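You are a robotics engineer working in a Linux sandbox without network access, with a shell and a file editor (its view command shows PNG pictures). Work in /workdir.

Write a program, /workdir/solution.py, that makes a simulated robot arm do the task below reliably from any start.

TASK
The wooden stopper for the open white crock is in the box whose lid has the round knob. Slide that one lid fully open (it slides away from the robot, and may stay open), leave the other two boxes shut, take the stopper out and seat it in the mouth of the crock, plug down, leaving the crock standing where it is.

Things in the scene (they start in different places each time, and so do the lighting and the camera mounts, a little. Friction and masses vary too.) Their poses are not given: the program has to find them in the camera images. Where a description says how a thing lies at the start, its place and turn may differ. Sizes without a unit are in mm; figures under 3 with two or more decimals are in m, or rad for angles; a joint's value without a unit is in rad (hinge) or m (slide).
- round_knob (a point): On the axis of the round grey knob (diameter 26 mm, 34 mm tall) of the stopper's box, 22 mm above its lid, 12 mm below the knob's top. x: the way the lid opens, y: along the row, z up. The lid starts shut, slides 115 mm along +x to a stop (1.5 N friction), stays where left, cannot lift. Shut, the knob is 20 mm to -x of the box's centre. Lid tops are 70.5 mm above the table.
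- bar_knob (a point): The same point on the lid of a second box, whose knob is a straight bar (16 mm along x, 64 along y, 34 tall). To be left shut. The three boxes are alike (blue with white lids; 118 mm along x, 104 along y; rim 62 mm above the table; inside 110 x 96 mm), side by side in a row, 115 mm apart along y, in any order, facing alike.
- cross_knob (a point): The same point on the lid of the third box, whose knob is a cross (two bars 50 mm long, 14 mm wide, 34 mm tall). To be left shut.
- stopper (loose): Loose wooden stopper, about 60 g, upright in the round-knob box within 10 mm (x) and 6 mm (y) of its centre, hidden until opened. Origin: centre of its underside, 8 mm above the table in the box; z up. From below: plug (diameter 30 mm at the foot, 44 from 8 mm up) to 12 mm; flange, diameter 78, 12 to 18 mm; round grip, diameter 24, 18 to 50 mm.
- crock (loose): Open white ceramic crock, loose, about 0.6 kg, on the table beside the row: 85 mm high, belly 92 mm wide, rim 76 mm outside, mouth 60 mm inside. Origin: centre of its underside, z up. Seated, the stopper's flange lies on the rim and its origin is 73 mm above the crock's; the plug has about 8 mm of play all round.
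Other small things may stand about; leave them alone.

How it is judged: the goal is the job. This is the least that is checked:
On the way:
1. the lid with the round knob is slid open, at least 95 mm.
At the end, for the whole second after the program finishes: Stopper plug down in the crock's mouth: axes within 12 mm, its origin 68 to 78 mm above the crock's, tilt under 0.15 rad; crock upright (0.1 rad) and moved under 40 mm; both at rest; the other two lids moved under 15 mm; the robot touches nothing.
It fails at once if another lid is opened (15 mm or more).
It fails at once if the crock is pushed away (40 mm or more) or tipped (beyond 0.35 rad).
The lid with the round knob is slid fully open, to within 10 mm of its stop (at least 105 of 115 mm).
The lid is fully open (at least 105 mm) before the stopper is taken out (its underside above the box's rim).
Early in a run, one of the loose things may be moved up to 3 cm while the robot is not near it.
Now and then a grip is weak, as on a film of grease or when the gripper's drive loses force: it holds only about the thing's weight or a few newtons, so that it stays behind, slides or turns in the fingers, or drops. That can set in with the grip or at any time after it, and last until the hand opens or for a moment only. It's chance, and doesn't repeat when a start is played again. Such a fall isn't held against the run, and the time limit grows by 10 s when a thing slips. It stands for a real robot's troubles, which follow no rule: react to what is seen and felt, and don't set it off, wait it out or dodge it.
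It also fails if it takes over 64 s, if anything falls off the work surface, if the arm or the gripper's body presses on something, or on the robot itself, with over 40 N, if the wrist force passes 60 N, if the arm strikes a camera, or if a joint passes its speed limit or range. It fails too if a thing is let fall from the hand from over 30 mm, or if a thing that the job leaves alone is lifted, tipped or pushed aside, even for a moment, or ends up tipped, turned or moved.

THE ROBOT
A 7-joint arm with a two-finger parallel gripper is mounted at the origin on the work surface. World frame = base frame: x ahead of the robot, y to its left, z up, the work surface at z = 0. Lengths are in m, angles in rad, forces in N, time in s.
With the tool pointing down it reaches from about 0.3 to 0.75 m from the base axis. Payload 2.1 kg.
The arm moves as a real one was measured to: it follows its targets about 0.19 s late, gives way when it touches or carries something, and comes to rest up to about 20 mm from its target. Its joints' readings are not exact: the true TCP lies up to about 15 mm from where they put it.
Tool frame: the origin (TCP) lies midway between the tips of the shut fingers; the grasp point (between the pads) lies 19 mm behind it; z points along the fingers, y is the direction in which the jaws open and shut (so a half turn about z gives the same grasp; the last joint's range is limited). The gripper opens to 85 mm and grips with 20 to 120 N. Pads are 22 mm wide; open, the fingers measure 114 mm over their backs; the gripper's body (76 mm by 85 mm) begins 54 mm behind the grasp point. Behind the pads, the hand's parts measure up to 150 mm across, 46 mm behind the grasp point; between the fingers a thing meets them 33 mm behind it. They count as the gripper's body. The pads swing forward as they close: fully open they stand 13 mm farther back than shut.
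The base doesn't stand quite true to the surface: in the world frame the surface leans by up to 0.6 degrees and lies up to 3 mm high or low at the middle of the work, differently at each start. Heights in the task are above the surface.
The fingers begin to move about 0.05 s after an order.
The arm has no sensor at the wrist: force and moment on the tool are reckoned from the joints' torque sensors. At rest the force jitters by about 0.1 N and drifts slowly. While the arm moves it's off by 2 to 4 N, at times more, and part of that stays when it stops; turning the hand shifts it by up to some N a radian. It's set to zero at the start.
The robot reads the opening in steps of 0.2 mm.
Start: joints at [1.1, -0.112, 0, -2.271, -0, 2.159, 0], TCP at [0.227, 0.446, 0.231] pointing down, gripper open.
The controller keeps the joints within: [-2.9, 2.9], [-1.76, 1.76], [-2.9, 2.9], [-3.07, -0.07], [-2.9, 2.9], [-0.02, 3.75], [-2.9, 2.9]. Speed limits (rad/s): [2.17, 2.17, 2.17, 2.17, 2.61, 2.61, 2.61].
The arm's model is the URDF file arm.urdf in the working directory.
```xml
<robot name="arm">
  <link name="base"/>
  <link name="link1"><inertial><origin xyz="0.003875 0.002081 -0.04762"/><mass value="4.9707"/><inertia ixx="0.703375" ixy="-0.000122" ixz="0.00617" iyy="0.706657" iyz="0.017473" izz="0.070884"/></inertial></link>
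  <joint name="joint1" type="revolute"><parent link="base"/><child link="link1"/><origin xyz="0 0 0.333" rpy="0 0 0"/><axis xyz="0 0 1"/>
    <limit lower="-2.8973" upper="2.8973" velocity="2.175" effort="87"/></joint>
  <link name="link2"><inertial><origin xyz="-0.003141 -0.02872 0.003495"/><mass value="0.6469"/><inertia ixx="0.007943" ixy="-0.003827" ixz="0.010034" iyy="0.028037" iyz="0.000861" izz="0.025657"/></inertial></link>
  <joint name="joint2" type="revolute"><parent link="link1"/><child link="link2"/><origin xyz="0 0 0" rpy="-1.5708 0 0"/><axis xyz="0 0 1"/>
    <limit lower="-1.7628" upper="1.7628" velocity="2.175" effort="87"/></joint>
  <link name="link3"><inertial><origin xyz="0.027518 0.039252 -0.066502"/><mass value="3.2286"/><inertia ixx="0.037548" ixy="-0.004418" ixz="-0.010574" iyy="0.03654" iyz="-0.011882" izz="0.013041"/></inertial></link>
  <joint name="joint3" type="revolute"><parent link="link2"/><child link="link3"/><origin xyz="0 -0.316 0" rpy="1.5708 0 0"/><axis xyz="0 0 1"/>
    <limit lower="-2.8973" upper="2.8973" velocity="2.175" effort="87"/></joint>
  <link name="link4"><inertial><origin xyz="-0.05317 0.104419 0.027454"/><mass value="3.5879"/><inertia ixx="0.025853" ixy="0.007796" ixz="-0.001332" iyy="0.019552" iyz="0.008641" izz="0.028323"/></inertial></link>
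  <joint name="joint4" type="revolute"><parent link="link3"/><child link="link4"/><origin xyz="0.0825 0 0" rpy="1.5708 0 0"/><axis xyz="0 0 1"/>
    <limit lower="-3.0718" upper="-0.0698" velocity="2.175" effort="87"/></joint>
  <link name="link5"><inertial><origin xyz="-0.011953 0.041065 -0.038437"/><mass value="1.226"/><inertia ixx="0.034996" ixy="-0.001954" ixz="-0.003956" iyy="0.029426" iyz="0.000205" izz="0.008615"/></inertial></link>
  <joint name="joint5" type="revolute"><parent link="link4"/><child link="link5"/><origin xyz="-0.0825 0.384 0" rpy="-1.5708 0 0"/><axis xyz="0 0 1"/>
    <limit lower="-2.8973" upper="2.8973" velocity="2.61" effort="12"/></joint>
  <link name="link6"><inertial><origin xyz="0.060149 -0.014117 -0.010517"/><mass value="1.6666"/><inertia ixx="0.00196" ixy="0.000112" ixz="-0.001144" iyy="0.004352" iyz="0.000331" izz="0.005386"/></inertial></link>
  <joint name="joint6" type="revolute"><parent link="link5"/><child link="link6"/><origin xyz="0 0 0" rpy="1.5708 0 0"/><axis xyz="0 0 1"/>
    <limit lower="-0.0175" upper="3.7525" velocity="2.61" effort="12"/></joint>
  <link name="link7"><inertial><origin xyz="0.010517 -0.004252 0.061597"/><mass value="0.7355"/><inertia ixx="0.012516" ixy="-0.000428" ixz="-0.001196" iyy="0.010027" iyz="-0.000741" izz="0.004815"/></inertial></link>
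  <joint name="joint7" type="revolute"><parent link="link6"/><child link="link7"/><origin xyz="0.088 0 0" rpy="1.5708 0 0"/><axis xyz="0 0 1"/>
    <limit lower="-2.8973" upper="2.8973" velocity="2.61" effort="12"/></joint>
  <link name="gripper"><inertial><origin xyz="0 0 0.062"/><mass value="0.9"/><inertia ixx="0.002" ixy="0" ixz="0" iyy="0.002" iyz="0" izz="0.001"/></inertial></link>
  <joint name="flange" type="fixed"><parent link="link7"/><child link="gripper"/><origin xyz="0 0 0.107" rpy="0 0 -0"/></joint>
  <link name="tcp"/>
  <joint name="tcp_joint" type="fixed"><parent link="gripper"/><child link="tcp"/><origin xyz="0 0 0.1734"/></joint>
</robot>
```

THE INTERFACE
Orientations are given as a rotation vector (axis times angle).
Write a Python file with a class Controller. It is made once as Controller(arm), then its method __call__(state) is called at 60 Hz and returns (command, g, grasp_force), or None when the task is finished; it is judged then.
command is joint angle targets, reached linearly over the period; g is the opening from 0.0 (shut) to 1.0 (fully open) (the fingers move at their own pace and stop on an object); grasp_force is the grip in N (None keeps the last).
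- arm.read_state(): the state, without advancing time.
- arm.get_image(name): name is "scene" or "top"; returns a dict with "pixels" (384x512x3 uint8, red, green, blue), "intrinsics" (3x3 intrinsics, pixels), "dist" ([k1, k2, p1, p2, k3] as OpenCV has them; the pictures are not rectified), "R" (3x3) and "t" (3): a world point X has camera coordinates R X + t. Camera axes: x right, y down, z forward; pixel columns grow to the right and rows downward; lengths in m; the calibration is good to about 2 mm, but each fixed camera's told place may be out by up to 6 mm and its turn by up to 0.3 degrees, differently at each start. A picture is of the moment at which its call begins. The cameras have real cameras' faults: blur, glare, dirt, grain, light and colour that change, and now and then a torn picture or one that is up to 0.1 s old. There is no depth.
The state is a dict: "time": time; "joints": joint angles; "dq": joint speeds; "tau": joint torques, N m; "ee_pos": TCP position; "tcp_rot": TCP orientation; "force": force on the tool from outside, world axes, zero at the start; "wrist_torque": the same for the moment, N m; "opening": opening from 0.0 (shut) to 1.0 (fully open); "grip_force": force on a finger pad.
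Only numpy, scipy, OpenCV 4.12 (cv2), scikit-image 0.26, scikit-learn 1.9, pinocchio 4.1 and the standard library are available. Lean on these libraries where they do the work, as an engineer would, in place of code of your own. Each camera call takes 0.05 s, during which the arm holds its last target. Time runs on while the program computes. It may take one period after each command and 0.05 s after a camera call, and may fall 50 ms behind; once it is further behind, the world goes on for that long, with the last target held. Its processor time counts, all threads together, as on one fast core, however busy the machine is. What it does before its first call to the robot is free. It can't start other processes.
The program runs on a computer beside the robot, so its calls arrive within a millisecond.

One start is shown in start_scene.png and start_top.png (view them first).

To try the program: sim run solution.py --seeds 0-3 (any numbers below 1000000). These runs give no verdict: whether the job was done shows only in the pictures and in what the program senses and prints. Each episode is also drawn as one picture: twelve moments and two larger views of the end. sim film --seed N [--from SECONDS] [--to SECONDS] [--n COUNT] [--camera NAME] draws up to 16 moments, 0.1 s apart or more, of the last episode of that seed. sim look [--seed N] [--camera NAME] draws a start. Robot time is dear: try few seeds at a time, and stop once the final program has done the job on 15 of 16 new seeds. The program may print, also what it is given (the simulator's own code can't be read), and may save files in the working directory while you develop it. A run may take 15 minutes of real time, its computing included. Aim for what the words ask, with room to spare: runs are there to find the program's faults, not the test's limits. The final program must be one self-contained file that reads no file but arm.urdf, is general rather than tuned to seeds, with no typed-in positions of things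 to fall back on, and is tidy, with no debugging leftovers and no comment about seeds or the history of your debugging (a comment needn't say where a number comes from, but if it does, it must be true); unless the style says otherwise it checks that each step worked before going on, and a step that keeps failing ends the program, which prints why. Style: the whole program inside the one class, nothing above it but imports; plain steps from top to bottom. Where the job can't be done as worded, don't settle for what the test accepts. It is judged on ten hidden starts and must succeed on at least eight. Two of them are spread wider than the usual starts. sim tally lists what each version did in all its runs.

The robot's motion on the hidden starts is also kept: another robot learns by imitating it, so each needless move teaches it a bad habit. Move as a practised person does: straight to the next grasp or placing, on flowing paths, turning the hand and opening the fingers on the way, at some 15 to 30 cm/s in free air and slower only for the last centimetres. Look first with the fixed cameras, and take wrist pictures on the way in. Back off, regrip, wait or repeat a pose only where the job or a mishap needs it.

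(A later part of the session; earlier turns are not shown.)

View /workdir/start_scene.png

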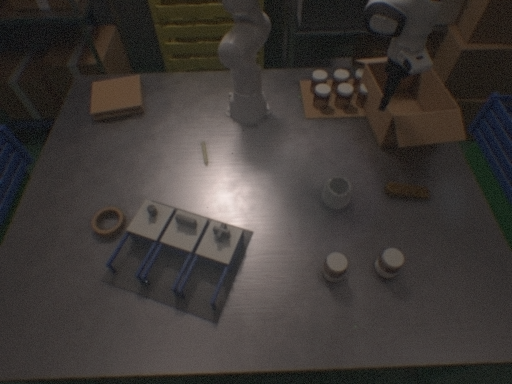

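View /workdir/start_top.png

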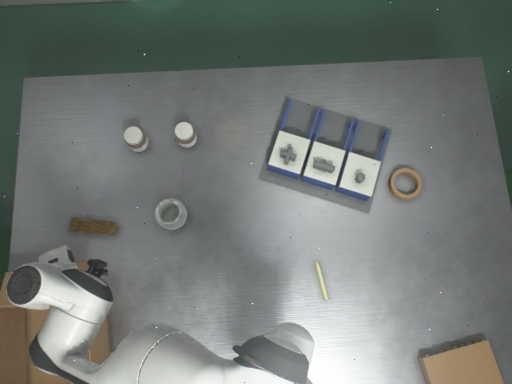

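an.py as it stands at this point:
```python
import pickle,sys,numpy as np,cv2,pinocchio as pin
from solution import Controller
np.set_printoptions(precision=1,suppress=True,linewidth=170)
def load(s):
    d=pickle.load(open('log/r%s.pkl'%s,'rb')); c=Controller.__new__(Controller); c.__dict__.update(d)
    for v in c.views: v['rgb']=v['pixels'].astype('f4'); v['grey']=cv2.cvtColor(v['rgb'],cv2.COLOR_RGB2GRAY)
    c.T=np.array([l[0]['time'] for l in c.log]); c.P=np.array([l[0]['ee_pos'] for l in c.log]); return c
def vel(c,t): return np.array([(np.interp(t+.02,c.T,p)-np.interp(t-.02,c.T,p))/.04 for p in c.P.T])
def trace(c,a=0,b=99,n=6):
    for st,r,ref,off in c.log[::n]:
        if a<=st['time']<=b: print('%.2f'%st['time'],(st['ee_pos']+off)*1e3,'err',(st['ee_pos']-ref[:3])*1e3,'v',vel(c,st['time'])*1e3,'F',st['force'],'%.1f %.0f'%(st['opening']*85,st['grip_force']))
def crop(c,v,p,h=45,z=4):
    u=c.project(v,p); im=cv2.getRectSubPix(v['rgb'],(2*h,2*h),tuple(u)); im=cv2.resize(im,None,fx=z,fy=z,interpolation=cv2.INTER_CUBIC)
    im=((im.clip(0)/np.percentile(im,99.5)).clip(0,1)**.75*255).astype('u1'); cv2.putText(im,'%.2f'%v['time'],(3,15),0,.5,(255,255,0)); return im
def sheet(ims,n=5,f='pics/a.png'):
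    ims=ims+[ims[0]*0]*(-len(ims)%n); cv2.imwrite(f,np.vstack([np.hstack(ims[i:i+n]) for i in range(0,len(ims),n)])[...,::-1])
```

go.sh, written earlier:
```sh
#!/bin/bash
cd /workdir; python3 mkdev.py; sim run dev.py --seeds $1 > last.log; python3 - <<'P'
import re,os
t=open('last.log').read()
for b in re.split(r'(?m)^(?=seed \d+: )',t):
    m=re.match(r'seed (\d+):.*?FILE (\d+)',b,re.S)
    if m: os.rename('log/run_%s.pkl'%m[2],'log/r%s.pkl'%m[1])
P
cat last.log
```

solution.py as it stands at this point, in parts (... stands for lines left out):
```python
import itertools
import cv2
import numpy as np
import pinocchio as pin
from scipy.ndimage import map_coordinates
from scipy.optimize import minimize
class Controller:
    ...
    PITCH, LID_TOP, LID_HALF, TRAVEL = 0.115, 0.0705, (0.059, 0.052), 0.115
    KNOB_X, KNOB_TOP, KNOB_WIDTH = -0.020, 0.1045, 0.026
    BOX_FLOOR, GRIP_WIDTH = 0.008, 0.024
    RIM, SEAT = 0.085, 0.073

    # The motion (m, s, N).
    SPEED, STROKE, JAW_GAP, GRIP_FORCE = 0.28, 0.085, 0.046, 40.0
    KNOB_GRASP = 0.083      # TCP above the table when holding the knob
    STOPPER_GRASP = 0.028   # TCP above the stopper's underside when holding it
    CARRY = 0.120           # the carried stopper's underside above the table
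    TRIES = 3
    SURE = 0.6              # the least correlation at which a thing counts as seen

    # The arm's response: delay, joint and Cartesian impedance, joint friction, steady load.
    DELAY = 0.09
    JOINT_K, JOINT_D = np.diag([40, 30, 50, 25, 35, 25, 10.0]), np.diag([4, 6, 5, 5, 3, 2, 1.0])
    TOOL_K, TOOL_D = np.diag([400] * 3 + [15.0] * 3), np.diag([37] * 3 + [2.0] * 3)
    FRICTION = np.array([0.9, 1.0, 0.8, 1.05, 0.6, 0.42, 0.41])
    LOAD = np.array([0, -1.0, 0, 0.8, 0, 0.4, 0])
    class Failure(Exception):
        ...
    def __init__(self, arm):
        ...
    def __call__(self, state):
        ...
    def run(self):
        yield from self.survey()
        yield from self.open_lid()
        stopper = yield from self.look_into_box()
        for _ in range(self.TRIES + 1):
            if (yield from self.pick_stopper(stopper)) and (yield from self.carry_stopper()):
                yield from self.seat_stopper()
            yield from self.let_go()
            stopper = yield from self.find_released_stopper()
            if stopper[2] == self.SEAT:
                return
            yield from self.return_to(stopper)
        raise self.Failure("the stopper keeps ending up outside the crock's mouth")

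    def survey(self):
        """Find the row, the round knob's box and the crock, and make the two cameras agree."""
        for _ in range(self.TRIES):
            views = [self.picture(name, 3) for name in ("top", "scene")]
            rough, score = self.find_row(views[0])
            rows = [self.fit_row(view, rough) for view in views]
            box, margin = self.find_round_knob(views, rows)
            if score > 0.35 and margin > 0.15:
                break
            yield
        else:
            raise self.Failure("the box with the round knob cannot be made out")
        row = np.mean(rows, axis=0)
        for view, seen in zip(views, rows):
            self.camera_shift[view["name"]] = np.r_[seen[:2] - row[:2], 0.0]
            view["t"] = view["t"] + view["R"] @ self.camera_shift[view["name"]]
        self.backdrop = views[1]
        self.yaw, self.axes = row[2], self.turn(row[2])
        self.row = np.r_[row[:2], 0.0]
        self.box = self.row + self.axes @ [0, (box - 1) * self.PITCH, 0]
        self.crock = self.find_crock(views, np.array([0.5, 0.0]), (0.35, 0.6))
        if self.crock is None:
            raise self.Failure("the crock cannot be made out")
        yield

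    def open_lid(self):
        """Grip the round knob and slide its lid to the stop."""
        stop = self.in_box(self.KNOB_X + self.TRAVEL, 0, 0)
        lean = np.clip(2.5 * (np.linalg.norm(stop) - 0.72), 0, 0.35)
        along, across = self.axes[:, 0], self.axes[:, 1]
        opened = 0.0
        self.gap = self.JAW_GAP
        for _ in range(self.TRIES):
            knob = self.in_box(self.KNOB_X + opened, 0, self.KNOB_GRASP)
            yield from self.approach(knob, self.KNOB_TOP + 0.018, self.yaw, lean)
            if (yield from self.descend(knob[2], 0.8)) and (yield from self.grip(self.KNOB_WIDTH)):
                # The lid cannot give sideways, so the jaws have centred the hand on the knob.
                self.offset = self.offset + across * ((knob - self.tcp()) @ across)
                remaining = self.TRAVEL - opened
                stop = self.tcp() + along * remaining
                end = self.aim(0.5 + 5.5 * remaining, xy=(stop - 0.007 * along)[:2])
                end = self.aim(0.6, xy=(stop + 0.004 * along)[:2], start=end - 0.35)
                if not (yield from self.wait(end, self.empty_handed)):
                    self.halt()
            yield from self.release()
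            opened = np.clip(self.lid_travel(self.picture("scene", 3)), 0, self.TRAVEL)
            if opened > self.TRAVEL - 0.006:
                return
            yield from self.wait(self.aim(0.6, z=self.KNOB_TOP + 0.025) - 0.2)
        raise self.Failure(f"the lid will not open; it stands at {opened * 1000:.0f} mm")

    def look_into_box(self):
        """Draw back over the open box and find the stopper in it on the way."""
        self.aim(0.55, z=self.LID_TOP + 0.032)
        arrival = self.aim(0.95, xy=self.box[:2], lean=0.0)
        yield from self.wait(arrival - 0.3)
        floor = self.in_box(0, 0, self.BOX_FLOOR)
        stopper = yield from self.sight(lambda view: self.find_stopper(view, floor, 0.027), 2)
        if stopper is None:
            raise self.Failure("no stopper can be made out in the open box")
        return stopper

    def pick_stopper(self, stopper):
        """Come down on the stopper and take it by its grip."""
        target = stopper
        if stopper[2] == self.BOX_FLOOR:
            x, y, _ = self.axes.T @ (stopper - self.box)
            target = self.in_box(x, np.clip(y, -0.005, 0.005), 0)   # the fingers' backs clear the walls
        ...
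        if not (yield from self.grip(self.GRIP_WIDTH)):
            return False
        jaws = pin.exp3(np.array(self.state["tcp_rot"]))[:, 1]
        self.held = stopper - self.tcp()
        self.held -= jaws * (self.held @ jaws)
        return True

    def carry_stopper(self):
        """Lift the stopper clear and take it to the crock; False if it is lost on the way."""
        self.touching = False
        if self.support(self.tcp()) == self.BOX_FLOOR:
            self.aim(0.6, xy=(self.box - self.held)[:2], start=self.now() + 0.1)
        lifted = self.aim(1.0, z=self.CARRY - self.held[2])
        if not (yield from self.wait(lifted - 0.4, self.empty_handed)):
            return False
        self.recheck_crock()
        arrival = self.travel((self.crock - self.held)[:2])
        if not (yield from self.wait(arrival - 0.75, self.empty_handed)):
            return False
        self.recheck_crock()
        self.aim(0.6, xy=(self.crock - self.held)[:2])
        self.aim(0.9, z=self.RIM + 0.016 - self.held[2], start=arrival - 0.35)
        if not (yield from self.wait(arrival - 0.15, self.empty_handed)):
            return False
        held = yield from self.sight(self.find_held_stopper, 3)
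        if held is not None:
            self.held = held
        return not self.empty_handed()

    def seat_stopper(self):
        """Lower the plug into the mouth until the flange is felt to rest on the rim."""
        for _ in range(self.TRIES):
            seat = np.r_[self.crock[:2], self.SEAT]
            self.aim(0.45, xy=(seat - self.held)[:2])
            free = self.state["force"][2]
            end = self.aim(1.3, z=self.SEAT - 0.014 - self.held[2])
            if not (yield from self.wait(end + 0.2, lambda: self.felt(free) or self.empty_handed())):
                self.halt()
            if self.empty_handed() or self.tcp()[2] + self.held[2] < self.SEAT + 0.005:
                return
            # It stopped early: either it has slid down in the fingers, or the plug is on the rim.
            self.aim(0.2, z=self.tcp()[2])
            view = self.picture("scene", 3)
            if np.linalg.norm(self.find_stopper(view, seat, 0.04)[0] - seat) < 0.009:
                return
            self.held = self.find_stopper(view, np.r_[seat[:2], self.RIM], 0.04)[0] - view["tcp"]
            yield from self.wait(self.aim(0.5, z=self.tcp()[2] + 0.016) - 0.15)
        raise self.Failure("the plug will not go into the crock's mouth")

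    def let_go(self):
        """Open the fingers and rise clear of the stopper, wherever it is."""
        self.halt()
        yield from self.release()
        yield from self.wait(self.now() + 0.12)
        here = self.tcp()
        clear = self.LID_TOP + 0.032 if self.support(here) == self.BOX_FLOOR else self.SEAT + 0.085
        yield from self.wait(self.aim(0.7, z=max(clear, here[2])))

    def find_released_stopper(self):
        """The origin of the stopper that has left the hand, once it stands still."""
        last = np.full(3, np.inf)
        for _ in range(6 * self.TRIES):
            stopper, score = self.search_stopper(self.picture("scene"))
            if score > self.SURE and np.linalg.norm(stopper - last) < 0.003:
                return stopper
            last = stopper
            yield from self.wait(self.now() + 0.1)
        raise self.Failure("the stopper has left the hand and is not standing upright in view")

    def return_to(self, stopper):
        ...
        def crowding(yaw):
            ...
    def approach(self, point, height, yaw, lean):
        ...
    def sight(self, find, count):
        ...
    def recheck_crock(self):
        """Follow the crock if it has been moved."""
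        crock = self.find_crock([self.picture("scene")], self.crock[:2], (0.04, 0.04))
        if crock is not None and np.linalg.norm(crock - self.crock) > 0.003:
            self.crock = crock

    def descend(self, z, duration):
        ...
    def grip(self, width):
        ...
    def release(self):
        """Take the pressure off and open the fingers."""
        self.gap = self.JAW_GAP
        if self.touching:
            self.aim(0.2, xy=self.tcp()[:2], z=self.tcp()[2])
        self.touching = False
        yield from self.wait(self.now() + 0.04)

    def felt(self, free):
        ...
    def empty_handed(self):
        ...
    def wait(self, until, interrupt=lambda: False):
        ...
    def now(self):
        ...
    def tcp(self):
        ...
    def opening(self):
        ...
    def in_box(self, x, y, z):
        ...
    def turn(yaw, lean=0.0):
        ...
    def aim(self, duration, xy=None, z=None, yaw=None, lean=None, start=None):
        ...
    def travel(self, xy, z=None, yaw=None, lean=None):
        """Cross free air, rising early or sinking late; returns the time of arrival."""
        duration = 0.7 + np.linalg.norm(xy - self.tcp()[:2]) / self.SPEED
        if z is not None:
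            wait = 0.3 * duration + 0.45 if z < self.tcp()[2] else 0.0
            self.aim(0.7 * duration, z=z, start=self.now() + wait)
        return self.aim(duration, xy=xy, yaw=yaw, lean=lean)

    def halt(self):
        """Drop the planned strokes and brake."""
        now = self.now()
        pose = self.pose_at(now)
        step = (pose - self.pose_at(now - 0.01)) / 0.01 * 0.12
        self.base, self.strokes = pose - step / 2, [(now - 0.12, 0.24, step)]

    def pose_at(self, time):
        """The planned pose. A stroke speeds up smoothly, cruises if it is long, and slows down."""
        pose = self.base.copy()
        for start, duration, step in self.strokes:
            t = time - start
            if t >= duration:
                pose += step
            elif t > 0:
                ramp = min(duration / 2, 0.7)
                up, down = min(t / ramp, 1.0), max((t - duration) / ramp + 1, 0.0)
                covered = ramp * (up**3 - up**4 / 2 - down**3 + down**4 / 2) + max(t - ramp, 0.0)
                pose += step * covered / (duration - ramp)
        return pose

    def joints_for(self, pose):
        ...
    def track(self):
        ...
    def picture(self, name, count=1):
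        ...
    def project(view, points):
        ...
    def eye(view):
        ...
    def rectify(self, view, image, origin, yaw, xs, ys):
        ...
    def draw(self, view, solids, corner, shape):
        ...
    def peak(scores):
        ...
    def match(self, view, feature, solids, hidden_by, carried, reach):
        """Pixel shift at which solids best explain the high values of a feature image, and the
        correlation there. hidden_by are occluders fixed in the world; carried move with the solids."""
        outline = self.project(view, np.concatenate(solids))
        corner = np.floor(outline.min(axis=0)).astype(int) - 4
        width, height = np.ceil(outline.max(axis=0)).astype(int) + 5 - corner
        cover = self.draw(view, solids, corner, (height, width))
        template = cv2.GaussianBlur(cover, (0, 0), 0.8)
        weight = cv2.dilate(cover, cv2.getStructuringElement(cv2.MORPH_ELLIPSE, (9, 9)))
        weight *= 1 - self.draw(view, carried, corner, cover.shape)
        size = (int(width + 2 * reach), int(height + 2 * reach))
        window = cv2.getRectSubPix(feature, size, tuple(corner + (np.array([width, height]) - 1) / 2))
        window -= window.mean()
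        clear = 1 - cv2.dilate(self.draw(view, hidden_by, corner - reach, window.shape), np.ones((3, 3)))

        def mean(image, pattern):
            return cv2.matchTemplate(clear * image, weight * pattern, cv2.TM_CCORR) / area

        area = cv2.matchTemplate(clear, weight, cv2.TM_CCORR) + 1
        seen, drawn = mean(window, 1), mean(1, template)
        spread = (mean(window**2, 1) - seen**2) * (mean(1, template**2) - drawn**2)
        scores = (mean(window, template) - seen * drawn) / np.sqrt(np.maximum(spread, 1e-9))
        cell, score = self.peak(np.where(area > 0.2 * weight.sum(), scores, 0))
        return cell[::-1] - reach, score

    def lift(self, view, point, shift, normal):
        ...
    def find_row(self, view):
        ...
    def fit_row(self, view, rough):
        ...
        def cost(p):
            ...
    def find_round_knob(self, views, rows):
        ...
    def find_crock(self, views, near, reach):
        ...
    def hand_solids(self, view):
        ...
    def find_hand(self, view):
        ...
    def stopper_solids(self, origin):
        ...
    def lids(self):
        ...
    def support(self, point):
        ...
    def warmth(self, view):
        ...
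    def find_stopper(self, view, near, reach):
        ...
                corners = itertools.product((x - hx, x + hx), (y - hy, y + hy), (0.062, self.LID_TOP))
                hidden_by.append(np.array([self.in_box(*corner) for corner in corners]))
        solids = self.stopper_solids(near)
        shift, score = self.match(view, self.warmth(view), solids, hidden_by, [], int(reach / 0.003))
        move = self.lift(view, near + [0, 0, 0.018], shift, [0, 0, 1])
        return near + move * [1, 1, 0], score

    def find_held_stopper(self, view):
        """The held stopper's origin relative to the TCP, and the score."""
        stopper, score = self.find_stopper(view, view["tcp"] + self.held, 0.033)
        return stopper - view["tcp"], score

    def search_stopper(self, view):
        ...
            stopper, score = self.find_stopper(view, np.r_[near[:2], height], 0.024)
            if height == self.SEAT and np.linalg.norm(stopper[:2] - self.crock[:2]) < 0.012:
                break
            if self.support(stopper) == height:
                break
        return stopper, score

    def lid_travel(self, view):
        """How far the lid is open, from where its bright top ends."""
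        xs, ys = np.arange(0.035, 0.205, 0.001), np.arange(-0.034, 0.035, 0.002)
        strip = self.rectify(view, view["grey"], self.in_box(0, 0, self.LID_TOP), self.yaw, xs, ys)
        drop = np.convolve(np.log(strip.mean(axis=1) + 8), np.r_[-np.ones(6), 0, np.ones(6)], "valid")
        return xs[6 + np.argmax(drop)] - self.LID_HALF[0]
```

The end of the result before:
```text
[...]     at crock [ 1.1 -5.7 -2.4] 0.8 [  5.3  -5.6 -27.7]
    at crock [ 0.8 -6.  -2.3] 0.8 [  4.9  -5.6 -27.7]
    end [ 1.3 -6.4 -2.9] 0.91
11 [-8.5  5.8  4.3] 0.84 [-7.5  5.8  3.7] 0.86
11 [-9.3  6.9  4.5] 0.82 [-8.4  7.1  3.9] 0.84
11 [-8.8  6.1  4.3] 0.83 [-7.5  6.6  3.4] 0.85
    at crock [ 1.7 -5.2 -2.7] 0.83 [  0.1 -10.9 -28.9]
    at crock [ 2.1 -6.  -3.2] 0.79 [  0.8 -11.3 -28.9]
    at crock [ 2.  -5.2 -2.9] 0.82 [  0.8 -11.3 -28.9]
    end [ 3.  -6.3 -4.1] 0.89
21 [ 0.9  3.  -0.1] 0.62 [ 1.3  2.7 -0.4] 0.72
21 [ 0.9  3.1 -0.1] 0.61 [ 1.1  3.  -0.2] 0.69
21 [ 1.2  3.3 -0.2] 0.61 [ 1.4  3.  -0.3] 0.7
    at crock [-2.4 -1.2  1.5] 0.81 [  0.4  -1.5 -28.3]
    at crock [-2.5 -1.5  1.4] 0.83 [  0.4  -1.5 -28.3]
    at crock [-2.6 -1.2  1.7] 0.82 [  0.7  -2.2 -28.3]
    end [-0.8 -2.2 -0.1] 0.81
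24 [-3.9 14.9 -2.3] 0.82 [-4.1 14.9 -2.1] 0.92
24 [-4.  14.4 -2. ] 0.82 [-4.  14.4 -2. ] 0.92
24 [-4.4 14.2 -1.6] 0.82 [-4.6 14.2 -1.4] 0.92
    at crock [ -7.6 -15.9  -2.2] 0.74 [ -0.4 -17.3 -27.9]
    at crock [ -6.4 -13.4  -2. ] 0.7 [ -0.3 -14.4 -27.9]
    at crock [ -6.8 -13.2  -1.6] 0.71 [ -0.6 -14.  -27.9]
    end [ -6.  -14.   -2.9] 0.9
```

```bash
cd /workdir; python3 - <<'E'
s=open('solution.py').read()
s=s.replace('''        stopper, score = self.find_stopper(view, view["tcp"] + self.held, 0.033)
        return stopper - view["tcp"], score
''','''        near = view["tcp"] + self.held
        shift, score = self.match(view, self.warmth(view), self.stopper_solids(near), [], self.hand_solids(view), 11)
        return self.held + self.lift(view, near + [0, 0, 0.018], shift, [0, 0, 1]), score
''').replace('''        weight *= 1 - self.draw(view, carried, corner, cover.shape)
''','''        weight *= 1 - cv2.dilate(self.draw(view, carried, corner, cover.shape), np.ones((3, 3)))
''')
open('solution.py','w').write(s)
E
python3 - <<'E'
from an import *
ims=[]
for s in(2,3,8,11,21,24):
    c=load(s); c.backdrop=c.views[1]; c.held=np.array([0,0,-.028])
    for n,i,a,r,t in c.ev:
        v=c.views[i]; c.offset=v['offset']
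        if n=='find_hand': o,sc=c.find_hand(v); print(s,o*1e3,round(sc,2))
        if n=='find_held_stopper' or (n=='find_stopper' and a[0][2]>.1): o,sc=c.find_held_stopper(v); print('    ',o*1e3,round(sc,2), (r[0]*1e3)); last=v,o
    for v,p in((last[0],last[0]['tcp']+last[1]),(c.views[-1],c.search_stopper(c.views[-1])[0])):
        im=crop(c,v,p,28,8); u0=c.project(v,p)
        a=np.linspace(0,6.28,40)
        for P,r,col in((p+[0,0,.018],.039,(0,255,0)),(c.crock+[0,0,.085],.038,(0,255,255)),(c.crock+[0,0,.035],.046,(0,0,255))):
            for u in c.project(v,P+r*np.c_[np.cos(a),np.sin(a),0*a]): cv2.circle(im,tuple(((u-u0+28)*8).astype(int)),1,col,-1)
        ims.append(im)
sheet(ims,4)
E
```

View /workdir/pics/a.png

```text
2 [ 0.3  2.6 -0.2] 0.91
2 [ 0.7  3.4 -0.6] 0.92
2 [ 0.9  4.3 -0.9] 0.91
     [ -2.4   2.4 -28. ] 0.89 [384.  341.5 120.1]
     [ -2.5  -0.2 -28. ] 0.9 [380.8 351.1 120. ]
     [ -2.4   3.7 -28. ] 0.88 [378.8 361.8 119.6]
3 [-4.4  8.5  3.6] 0.92
3 [-4.4  8.3  3.2] 0.92
3 [-1.6  1.5  1.2] 0.91
     [  0.3 -11.9 -28. ] 0.94 [437.  309.6 120.8]
     [ -0.1 -12.2 -28. ] 0.94 [435.8 320.8 120. ]
     [  0.2 -12.3 -28. ] 0.94 [436.4 327.2 118.9]
8 [-3.6  8.1  2.4] 0.91
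8 [-0.7  2.9  0.4] 0.91
8 [ 1.3  1.9 -1.2] 0.9
     [  4.5  -5.7 -28. ] 0.95 [  4.6  -5.5 -27.7]
     [  4.8  -5.7 -28. ] 0.95 [  5.3  -5.6 -27.7]
     [  4.8  -5.7 -28. ] 0.95 [  4.9  -5.6 -27.7]
11 [-7.6  6.1  3.7] 0.86
11 [-8.4  7.4  3.9] 0.85
11 [-7.5  6.9  3.4] 0.85
     [  1.2 -10.  -28. ] 0.9 [  0.1 -10.9 -28.9]
     [  2.2 -11.3 -28. ] 0.89 [  0.8 -11.3 -28.9]
     [  2.5 -11.  -28. ] 0.88 [  0.8 -11.3 -28.9]
21 [ 1.2  3.3 -0.2] 0.75
21 [ 1.2  3.3 -0.2] 0.72
21 [ 1.4  3.3 -0.3] 0.72
     [  1.   -1.8 -28. ] 0.94 [  0.4  -1.5 -28.3]
     [  1.   -1.5 -28. ] 0.94 [  0.4  -1.5 -28.3]
     [  0.9  -2.1 -28. ] 0.93 [  0.7  -2.2 -28.3]
24 [-4.3 14.9 -1.9] 0.92
24 [-4.1 14.7 -2.1] 0.92
24 [-4.5 14.5 -1.7] 0.92
     [ -2.  -16.7 -28. ] 0.94 [ -0.4 -17.3 -27.9]
     [ -1.3 -13.9 -28. ] 0.94 [ -0.3 -14.4 -27.9]
     [ -1.6 -13.3 -28. ] 0.94 [ -0.6 -14.  -27.9]
```

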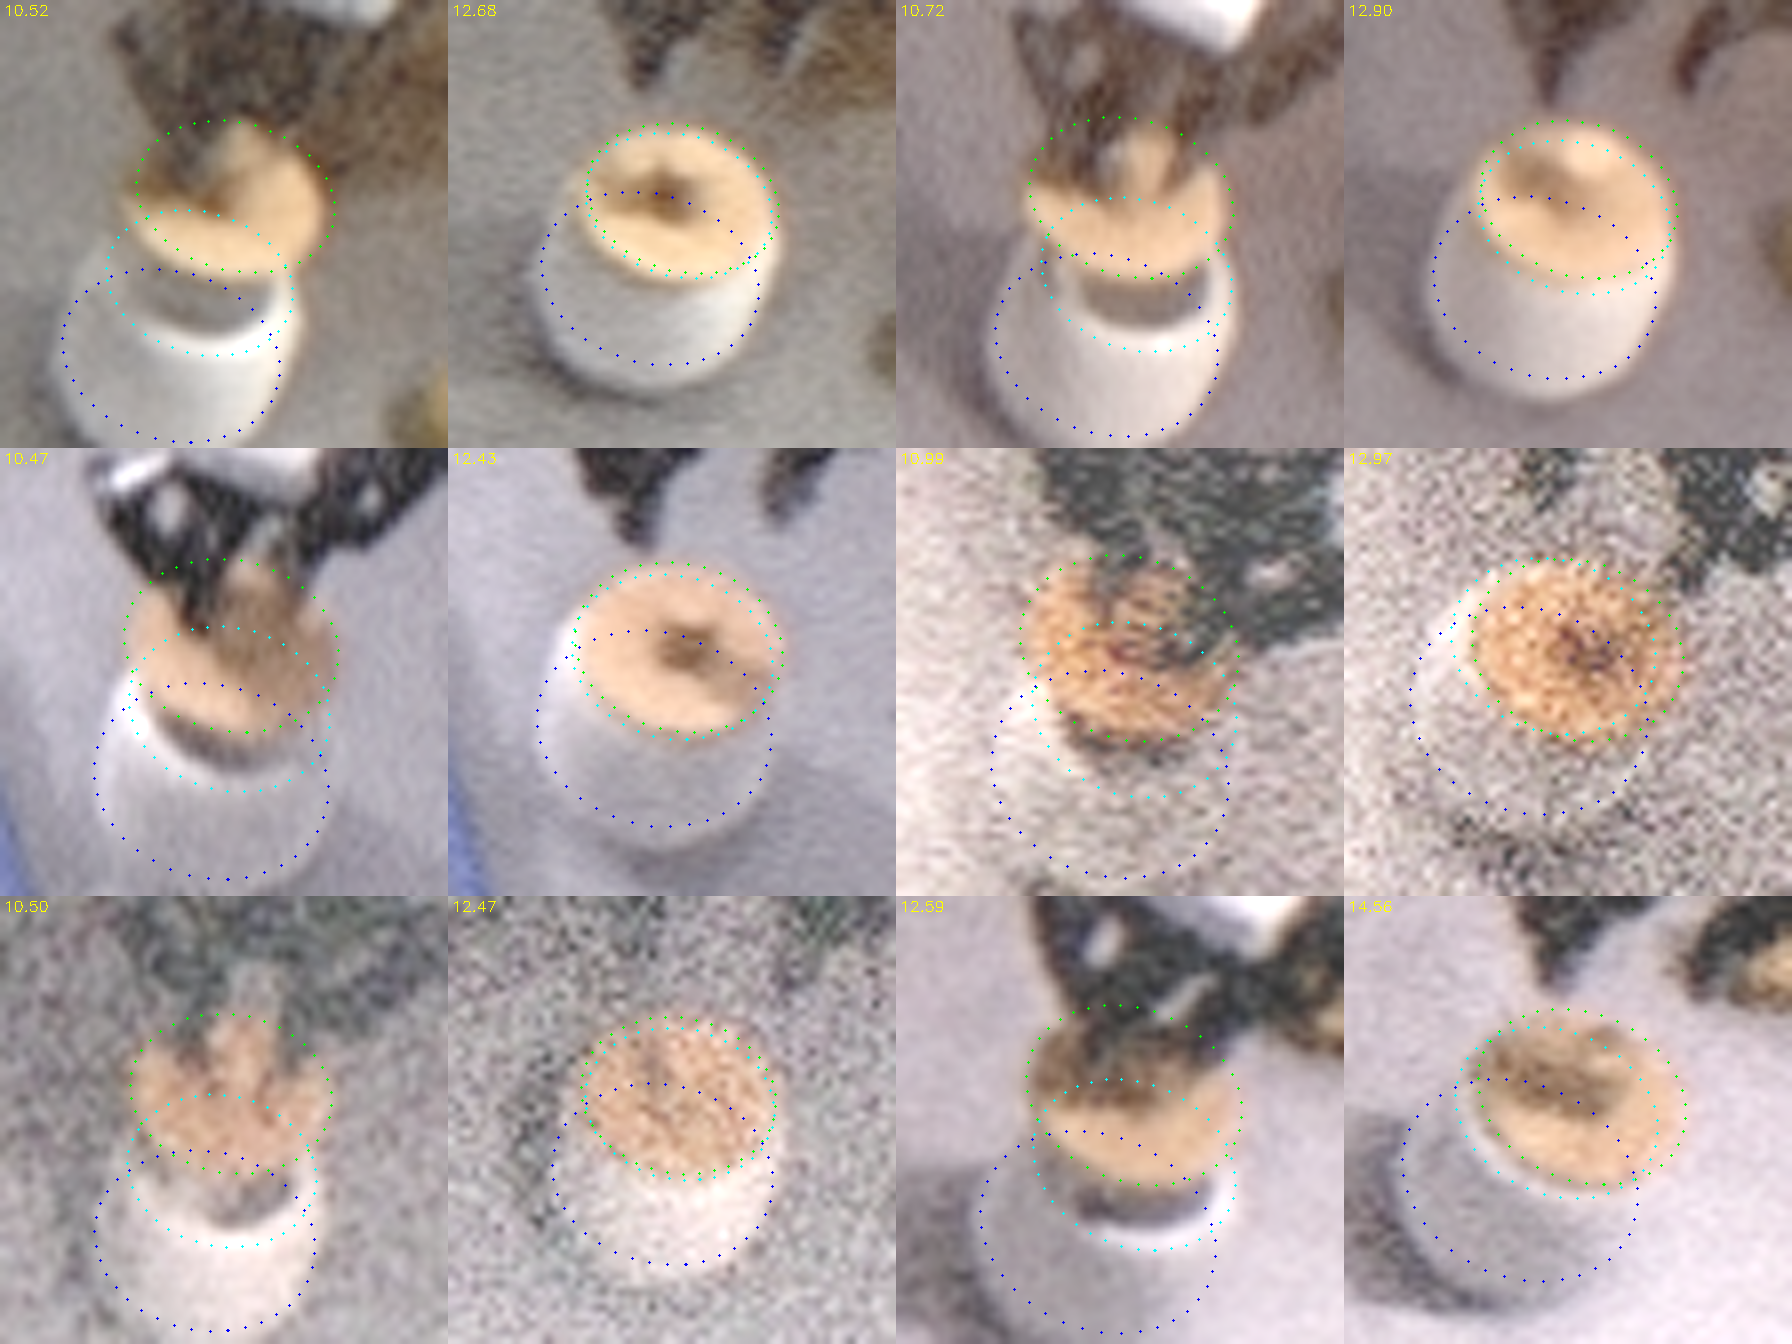

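```bash
cd /workdir; python3 - <<'E'
s=open('solution.py').read()
s=s.replace('''            raise self.Failure("the crock cannot be made out")
''','''            raise self.Failure("the crock cannot be made out")
        from_above = self.find_crock(views[:1], self.crock[:2], (0.014, 0.014))
        if from_above is not None:
            self.camera_shift["top"] += from_above - self.crock
''')
s=s.replace('''                if not (yield from self.wait(end, self.empty_handed)):
                    self.halt()
            yield from self.release()
''','''                yield from self.wait(end, self.empty_handed)
            yield from self.release()
''')
a=s.index("    def carry_stopper(self):"); b=s.index("    def find_released_stopper")
s=s[:a]+'''    def carry_stopper(self):
        """Lift the stopper clear and take it to the crock; False if it is lost on the way."""
        self.touching = False
        if self.support(self.tcp()) == self.BOX_FLOOR:
            self.aim(0.6, xy=(self.box - self.held)[:2], start=self.now() + 0.1)
        lifted = self.aim(1.0, z=self.CARRY - self.held[2])
        self.recheck_crock()
        if not (yield from self.wait(lifted - 0.4, self.empty_handed)):
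            return False
        arrival = self.travel((self.crock - self.held)[:2])
        if not (yield from self.wait(arrival - 0.75, self.empty_handed)):
            return False
        self.recheck_crock()
        self.aim(0.6, xy=(self.crock - self.held)[:2])
        self.aim(0.9, z=self.RIM + 0.018 - self.held[2], start=arrival - 0.4)
        return (yield from self.wait(arrival - 0.15, self.empty_handed))

    def seat_stopper(self):
        """Line the plug up by sight and lower it until the flange is felt to rest on the rim."""
        for _ in range(self.TRIES):
            held = yield from self.sight(self.find_held_stopper, 3)
            if self.empty_handed():
                return
            if held is not None:
                self.held = held
            seat = np.r_[self.crock[:2], self.SEAT]
            free = self.state["force"][2]
            self.aim(0.45, xy=(seat - self.held)[:2])
            end = self.aim(1.0, z=self.SEAT + 0.005 - self.held[2])
            end = self.aim(1.6, z=self.SEAT - 0.014 - self.held[2], start=end - 0.55)
            yield from self.wait(end + 0.1, lambda: self.felt(free) or self.empty_handed())
            self.stop()
            yield from self.wait(self.now() + 0.1)
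            if self.empty_handed() or self.tcp()[2] + self.held[2] < self.SEAT + 0.005:
                return

            # It stopped early: either it has slid down in the fingers, or the plug is on the rim.
            stopper, score = self.find_stopper(self.picture("scene", 3), seat, 0.04)
            if score > self.SURE and np.linalg.norm(stopper - seat) < 0.009:
                return
            self.held[2] = self.RIM - self.tcp()[2]
            self.touching = False
            yield from self.wait(self.aim(0.8, z=self.RIM + 0.07 - self.held[2]))
            self.recheck_crock()
            end = self.aim(0.9, xy=(self.crock - self.held)[:2], z=self.RIM + 0.018 - self.held[2])
            yield from self.wait(end - 0.1)
        raise self.Failure("the plug will not go into the crock's mouth")

    def let_go(self):
        """Open the fingers and rise clear of the stopper, wherever it is."""
        yield from self.release()
        here = self.tcp()
        clear = self.LID_TOP + 0.032 if self.support(here) == self.BOX_FLOOR else self.SEAT + 0.085
        yield from self.wait(self.aim(0.75, z=max(clear, here[2])) - 0.1)

'''+s[b:]
s=s.replace('''        crock = self.find_crock([self.picture("scene")], self.crock[:2], (0.04, 0.04))
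        if crock is not None and np.linalg.norm(crock - self.crock) > 0.003:
            self.crock = crock
''','''        for name in ("scene", "top"):
            crock = self.find_crock([self.picture(name)], self.crock[:2], (0.04, 0.04))
            if crock is not None:
                if np.linalg.norm(crock - self.crock) > 0.003:
                    self.crock = crock
                return
''')
s=s.replace('''        self.halt()
        self.aim(0.25, z=self.tcp()[2] + 0.004)
''','''        self.stop()
        self.aim(0.25, z=self.tcp()[2] + 0.005)
''')
s=s.replace('''        self.gap = self.JAW_GAP
        if self.touching:
            self.aim(0.2, xy=self.tcp()[:2], z=self.tcp()[2])
        self.touching = False
''','''        self.stop()
        self.gap, self.touching = self.JAW_GAP, False
''')
a=s.index("    def halt(self):"); b=s.index("    def pose_at(")
s=s[:a]+'''    def stop(self):
        """Drop the planned strokes: brake if the hand is empty and on its way, else stay where it is."""
        now = self.now()
        pose = self.pose_at(now)
        if self.empty_handed():
            step = (pose - self.pose_at(now - 0.01)) / 0.01 * 0.15
            self.base, self.strokes = pose - step / 2, [(now - 0.15, 0.3, step)]
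        else:
            self.base, self.strokes = pose, []
            self.aim(0.1, xy=self.tcp()[:2], z=self.tcp()[2])

'''+s[b:]
s=s.replace("STOPPER_GRASP = 0.028","STOPPER_GRASP = 0.029").replace("SURE = 0.6 ","SURE = 0.55")
open('solution.py','w').write(s)
E
cat > sm.py <<'E'
import sys,re
from an import *
txt=open('last.log').read(); ims=[]
for b in re.split(r'(?m)^(?=seed \d+: )',txt):
    m=re.match(r'seed (\d+): (.*)',b)
    if not m: continue
    s=m[1]; print('==',s,m[2],re.search(r"\{.*\}",b)[0], [l.strip() for l in b.splitlines() if 'Stopped' in l or 'Error' in l])
    try: c=load(s)
    except Exception as e: print(b[-600:]); continue
    E=lambda k:[e for e in c.ev if e[0]==k]
    g=np.array([(l[0]['time'],l[0]['grip_force'],l[0]['opening']*85,l[1][1]) for l in c.log]); w=g[(g[:,3]==0)&(g[:,2]<26)&(g[:,1]<25)]
    print('   hand',np.array([e[3][0] for e in E('find_hand')])[-1]*1e3,np.round([e[3][1] for e in E('find_hand')],2)*100,'final off',c.offset*1e3,'lid',[round(e[3]*1e3) for e in E('lid_travel')],'weak',(round(w[0,0],1),len(w),w[:,1].mean().round()) if len(w)>14 else '')
    print('   crock',[None if e[3] is None else ((e[3]-E('find_crock')[0][3])[:2]*1e3).round().tolist() for e in E('find_crock')][1:],'held',[(e[3][0][:2]*1e3).round().tolist() for e in E('find_held_stopper')],'picks',[e[3] for e in E('pick_stopper')],'carry',[e[3] for e in E('carry_stopper')],'desc',[bool(e[3]) for e in E('descend')])
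    for e in E('seat_stopper'): print('   seat z %.1f'%((np.interp(e[4],c.T,c.P[:,2])+c.offset[2]+c.held[2])*1e3),end='')
    if E('search_stopper'): p,sc=E('search_stopper')[-1][3]; print('   end',(p-c.crock)*1e3,round(sc,2),'Fmax',max(np.linalg.norm(l[0]['force']) for l in c.log).round())
    im=crop(c,c.views[-1],c.crock+[0,0,.08],40,4); cv2.putText(im,s,(250,15),0,.6,(0,255,0),2); ims.append(im)
sheet(ims,6)
E
./go.sh 100-107 >/dev/null; python3 sm.py
```

View /workdir/pics/a.png

```text
== 100 ran (15.12 s, 0.23 s of it while the program computed) {'wrist_N': 8.01, 'joint_speed': 0.42} []
   hand [-3.4  4.6  1.5] [92. 91. 91.] final off [-4.7  1.5  2. ] lid [116] weak 
   crock [[0.0, -6.0], [2.0, 0.0], [2.0, 0.0]] held [[5.0, -17.0], [4.0, -17.0], [6.0, -17.0]] picks [True] carry [True] desc [True, True]
   seat z 73.2   end [-0.5  2.4 73. ] 0.88 Fmax 20.0
== 101 ran (13.23 s, 0.17 s of it while the program computed) {'wrist_N': 10.43, 'joint_speed': 0.38} []
   hand [-0.9  0.3  0.7] [91. 91. 91.] final off [-1.4  2.6  0.7] lid [115] weak 
   crock [[-1.0, 1.0], [0.0, 0.0], [-0.0, 0.0]] held [[1.0, -5.0], [1.0, -5.0], [1.0, -4.0]] picks [True] carry [True] desc [True, True]
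   seat z 71.0   end [ 2.8  1.  73. ] 0.95 Fmax 17.0
== 102 ran (14.25 s, 0.25 s of it while the program computed) {'wrist_N': 9.99, 'joint_speed': 0.36} []
   hand [-2.1  5.5  1.2] [91. 92. 91.] final off [-1.3  7.8 -0.1] lid [115] weak 
   crock [[5.0, 1.0], [-0.0, 0.0], [-0.0, 0.0]] held [[0.0, -5.0], [-1.0, -5.0], [-1.0, -5.0]] picks [True] carry [True] desc [True, True]
   seat z 77.3   end [-5.2  2.4 73. ] 0.94 Fmax 15.0
== 103 ran (16.17 s, 0.24 s of it while the program computed) {'wrist_N': 6.54, 'joint_speed': 0.37} []
   hand [-3.2 11.7 -2.2] [89. 88. 88.] final off [-3.4 12.4 -2.2] lid [114] weak 
   crock [[-0.0, 2.0], [0.0, -0.0], [0.0, 0.0]] held [[1.0, -15.0], [1.0, -15.0], [1.0, -15.0]] picks [True] carry [True] desc [True, True]
   seat z 70.7   end [ 4.8  0.1 73. ] 0.87 Fmax 10.0
== 104 ran (13.99 s, 0.23 s of it while the program computed) {'wrist_N': 5.79, 'joint_speed': 0.37} []
   hand [-3.5  5.5  2.3] [91. 91. 92. 91.] final off [-3.6  6.4  2.3] lid [115] weak 
   crock [[1.0, 0.0], [0.0, 0.0], None, None] held [[3.0, -6.0], [4.0, -7.0], [4.0, -7.0]] picks [True] carry [True] desc [True, True]
   seat z 75.9   end [-2.4  3.  73. ] 0.93 Fmax 12.0
== 105 ran (13.13 s, 0.22 s of it while the program computed) {'wrist_N': 6.06, 'joint_speed': 0.36} []
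   hand [-2.4  2.3  2. ] [89. 89. 87.] final off [-2.4  2.   2.1] lid [115] weak 
   crock [[4.0, -4.0], [0.0, 0.0], [-0.0, 0.0]] held [[-1.0, 3.0], [-2.0, 3.0], [-1.0, 3.0]] picks [True] carry [True] desc [True, True]
   seat z 73.7   end [ 0.6  1.7 73. ] 0.96 Fmax 9.0
== 106 ran (18.04 s, 0.12 s of it while the program computed) {'wrist_N': 8.8, 'joint_speed': 0.37} []
   hand [-3.7  5.4  1. ] [81. 83. 84.] final off [-3.8  5.5  1. ] lid [116] weak (np.float64(4.8), 27, np.float64(4.0))
   crock [[5.0, -2.0], [0.0, 0.0], [0.0, 0.0], [0.0, 0.0]] held [[-0.0, -4.0], [-2.0, -5.0], [-1.0, -5.0]] picks [True, True] carry [False, True] desc [True, True, True]
   seat z 74.6   end [-0.2  0.5 73. ] 0.97 Fmax 12.0
== 107 ran (14.8 s, 0.2 s of it while the program computed) {'wrist_N': 10.69, 'joint_speed': 0.37} []
   hand [ 0.6  4.6 -1.9] [94. 94. 94.] final off [ 0.1  1.8 -1.9] lid [116] weak 
   crock [[1.0, 0.0], [0.0, -0.0], [0.0, -0.0]] held [[3.0, -8.0], [4.0, -9.0], [4.0, -8.0]] picks [True] carry [True] desc [True, True]
   seat z 71.9   end [-1.  -0.1 73. ] 0.95 Fmax 25.0
```

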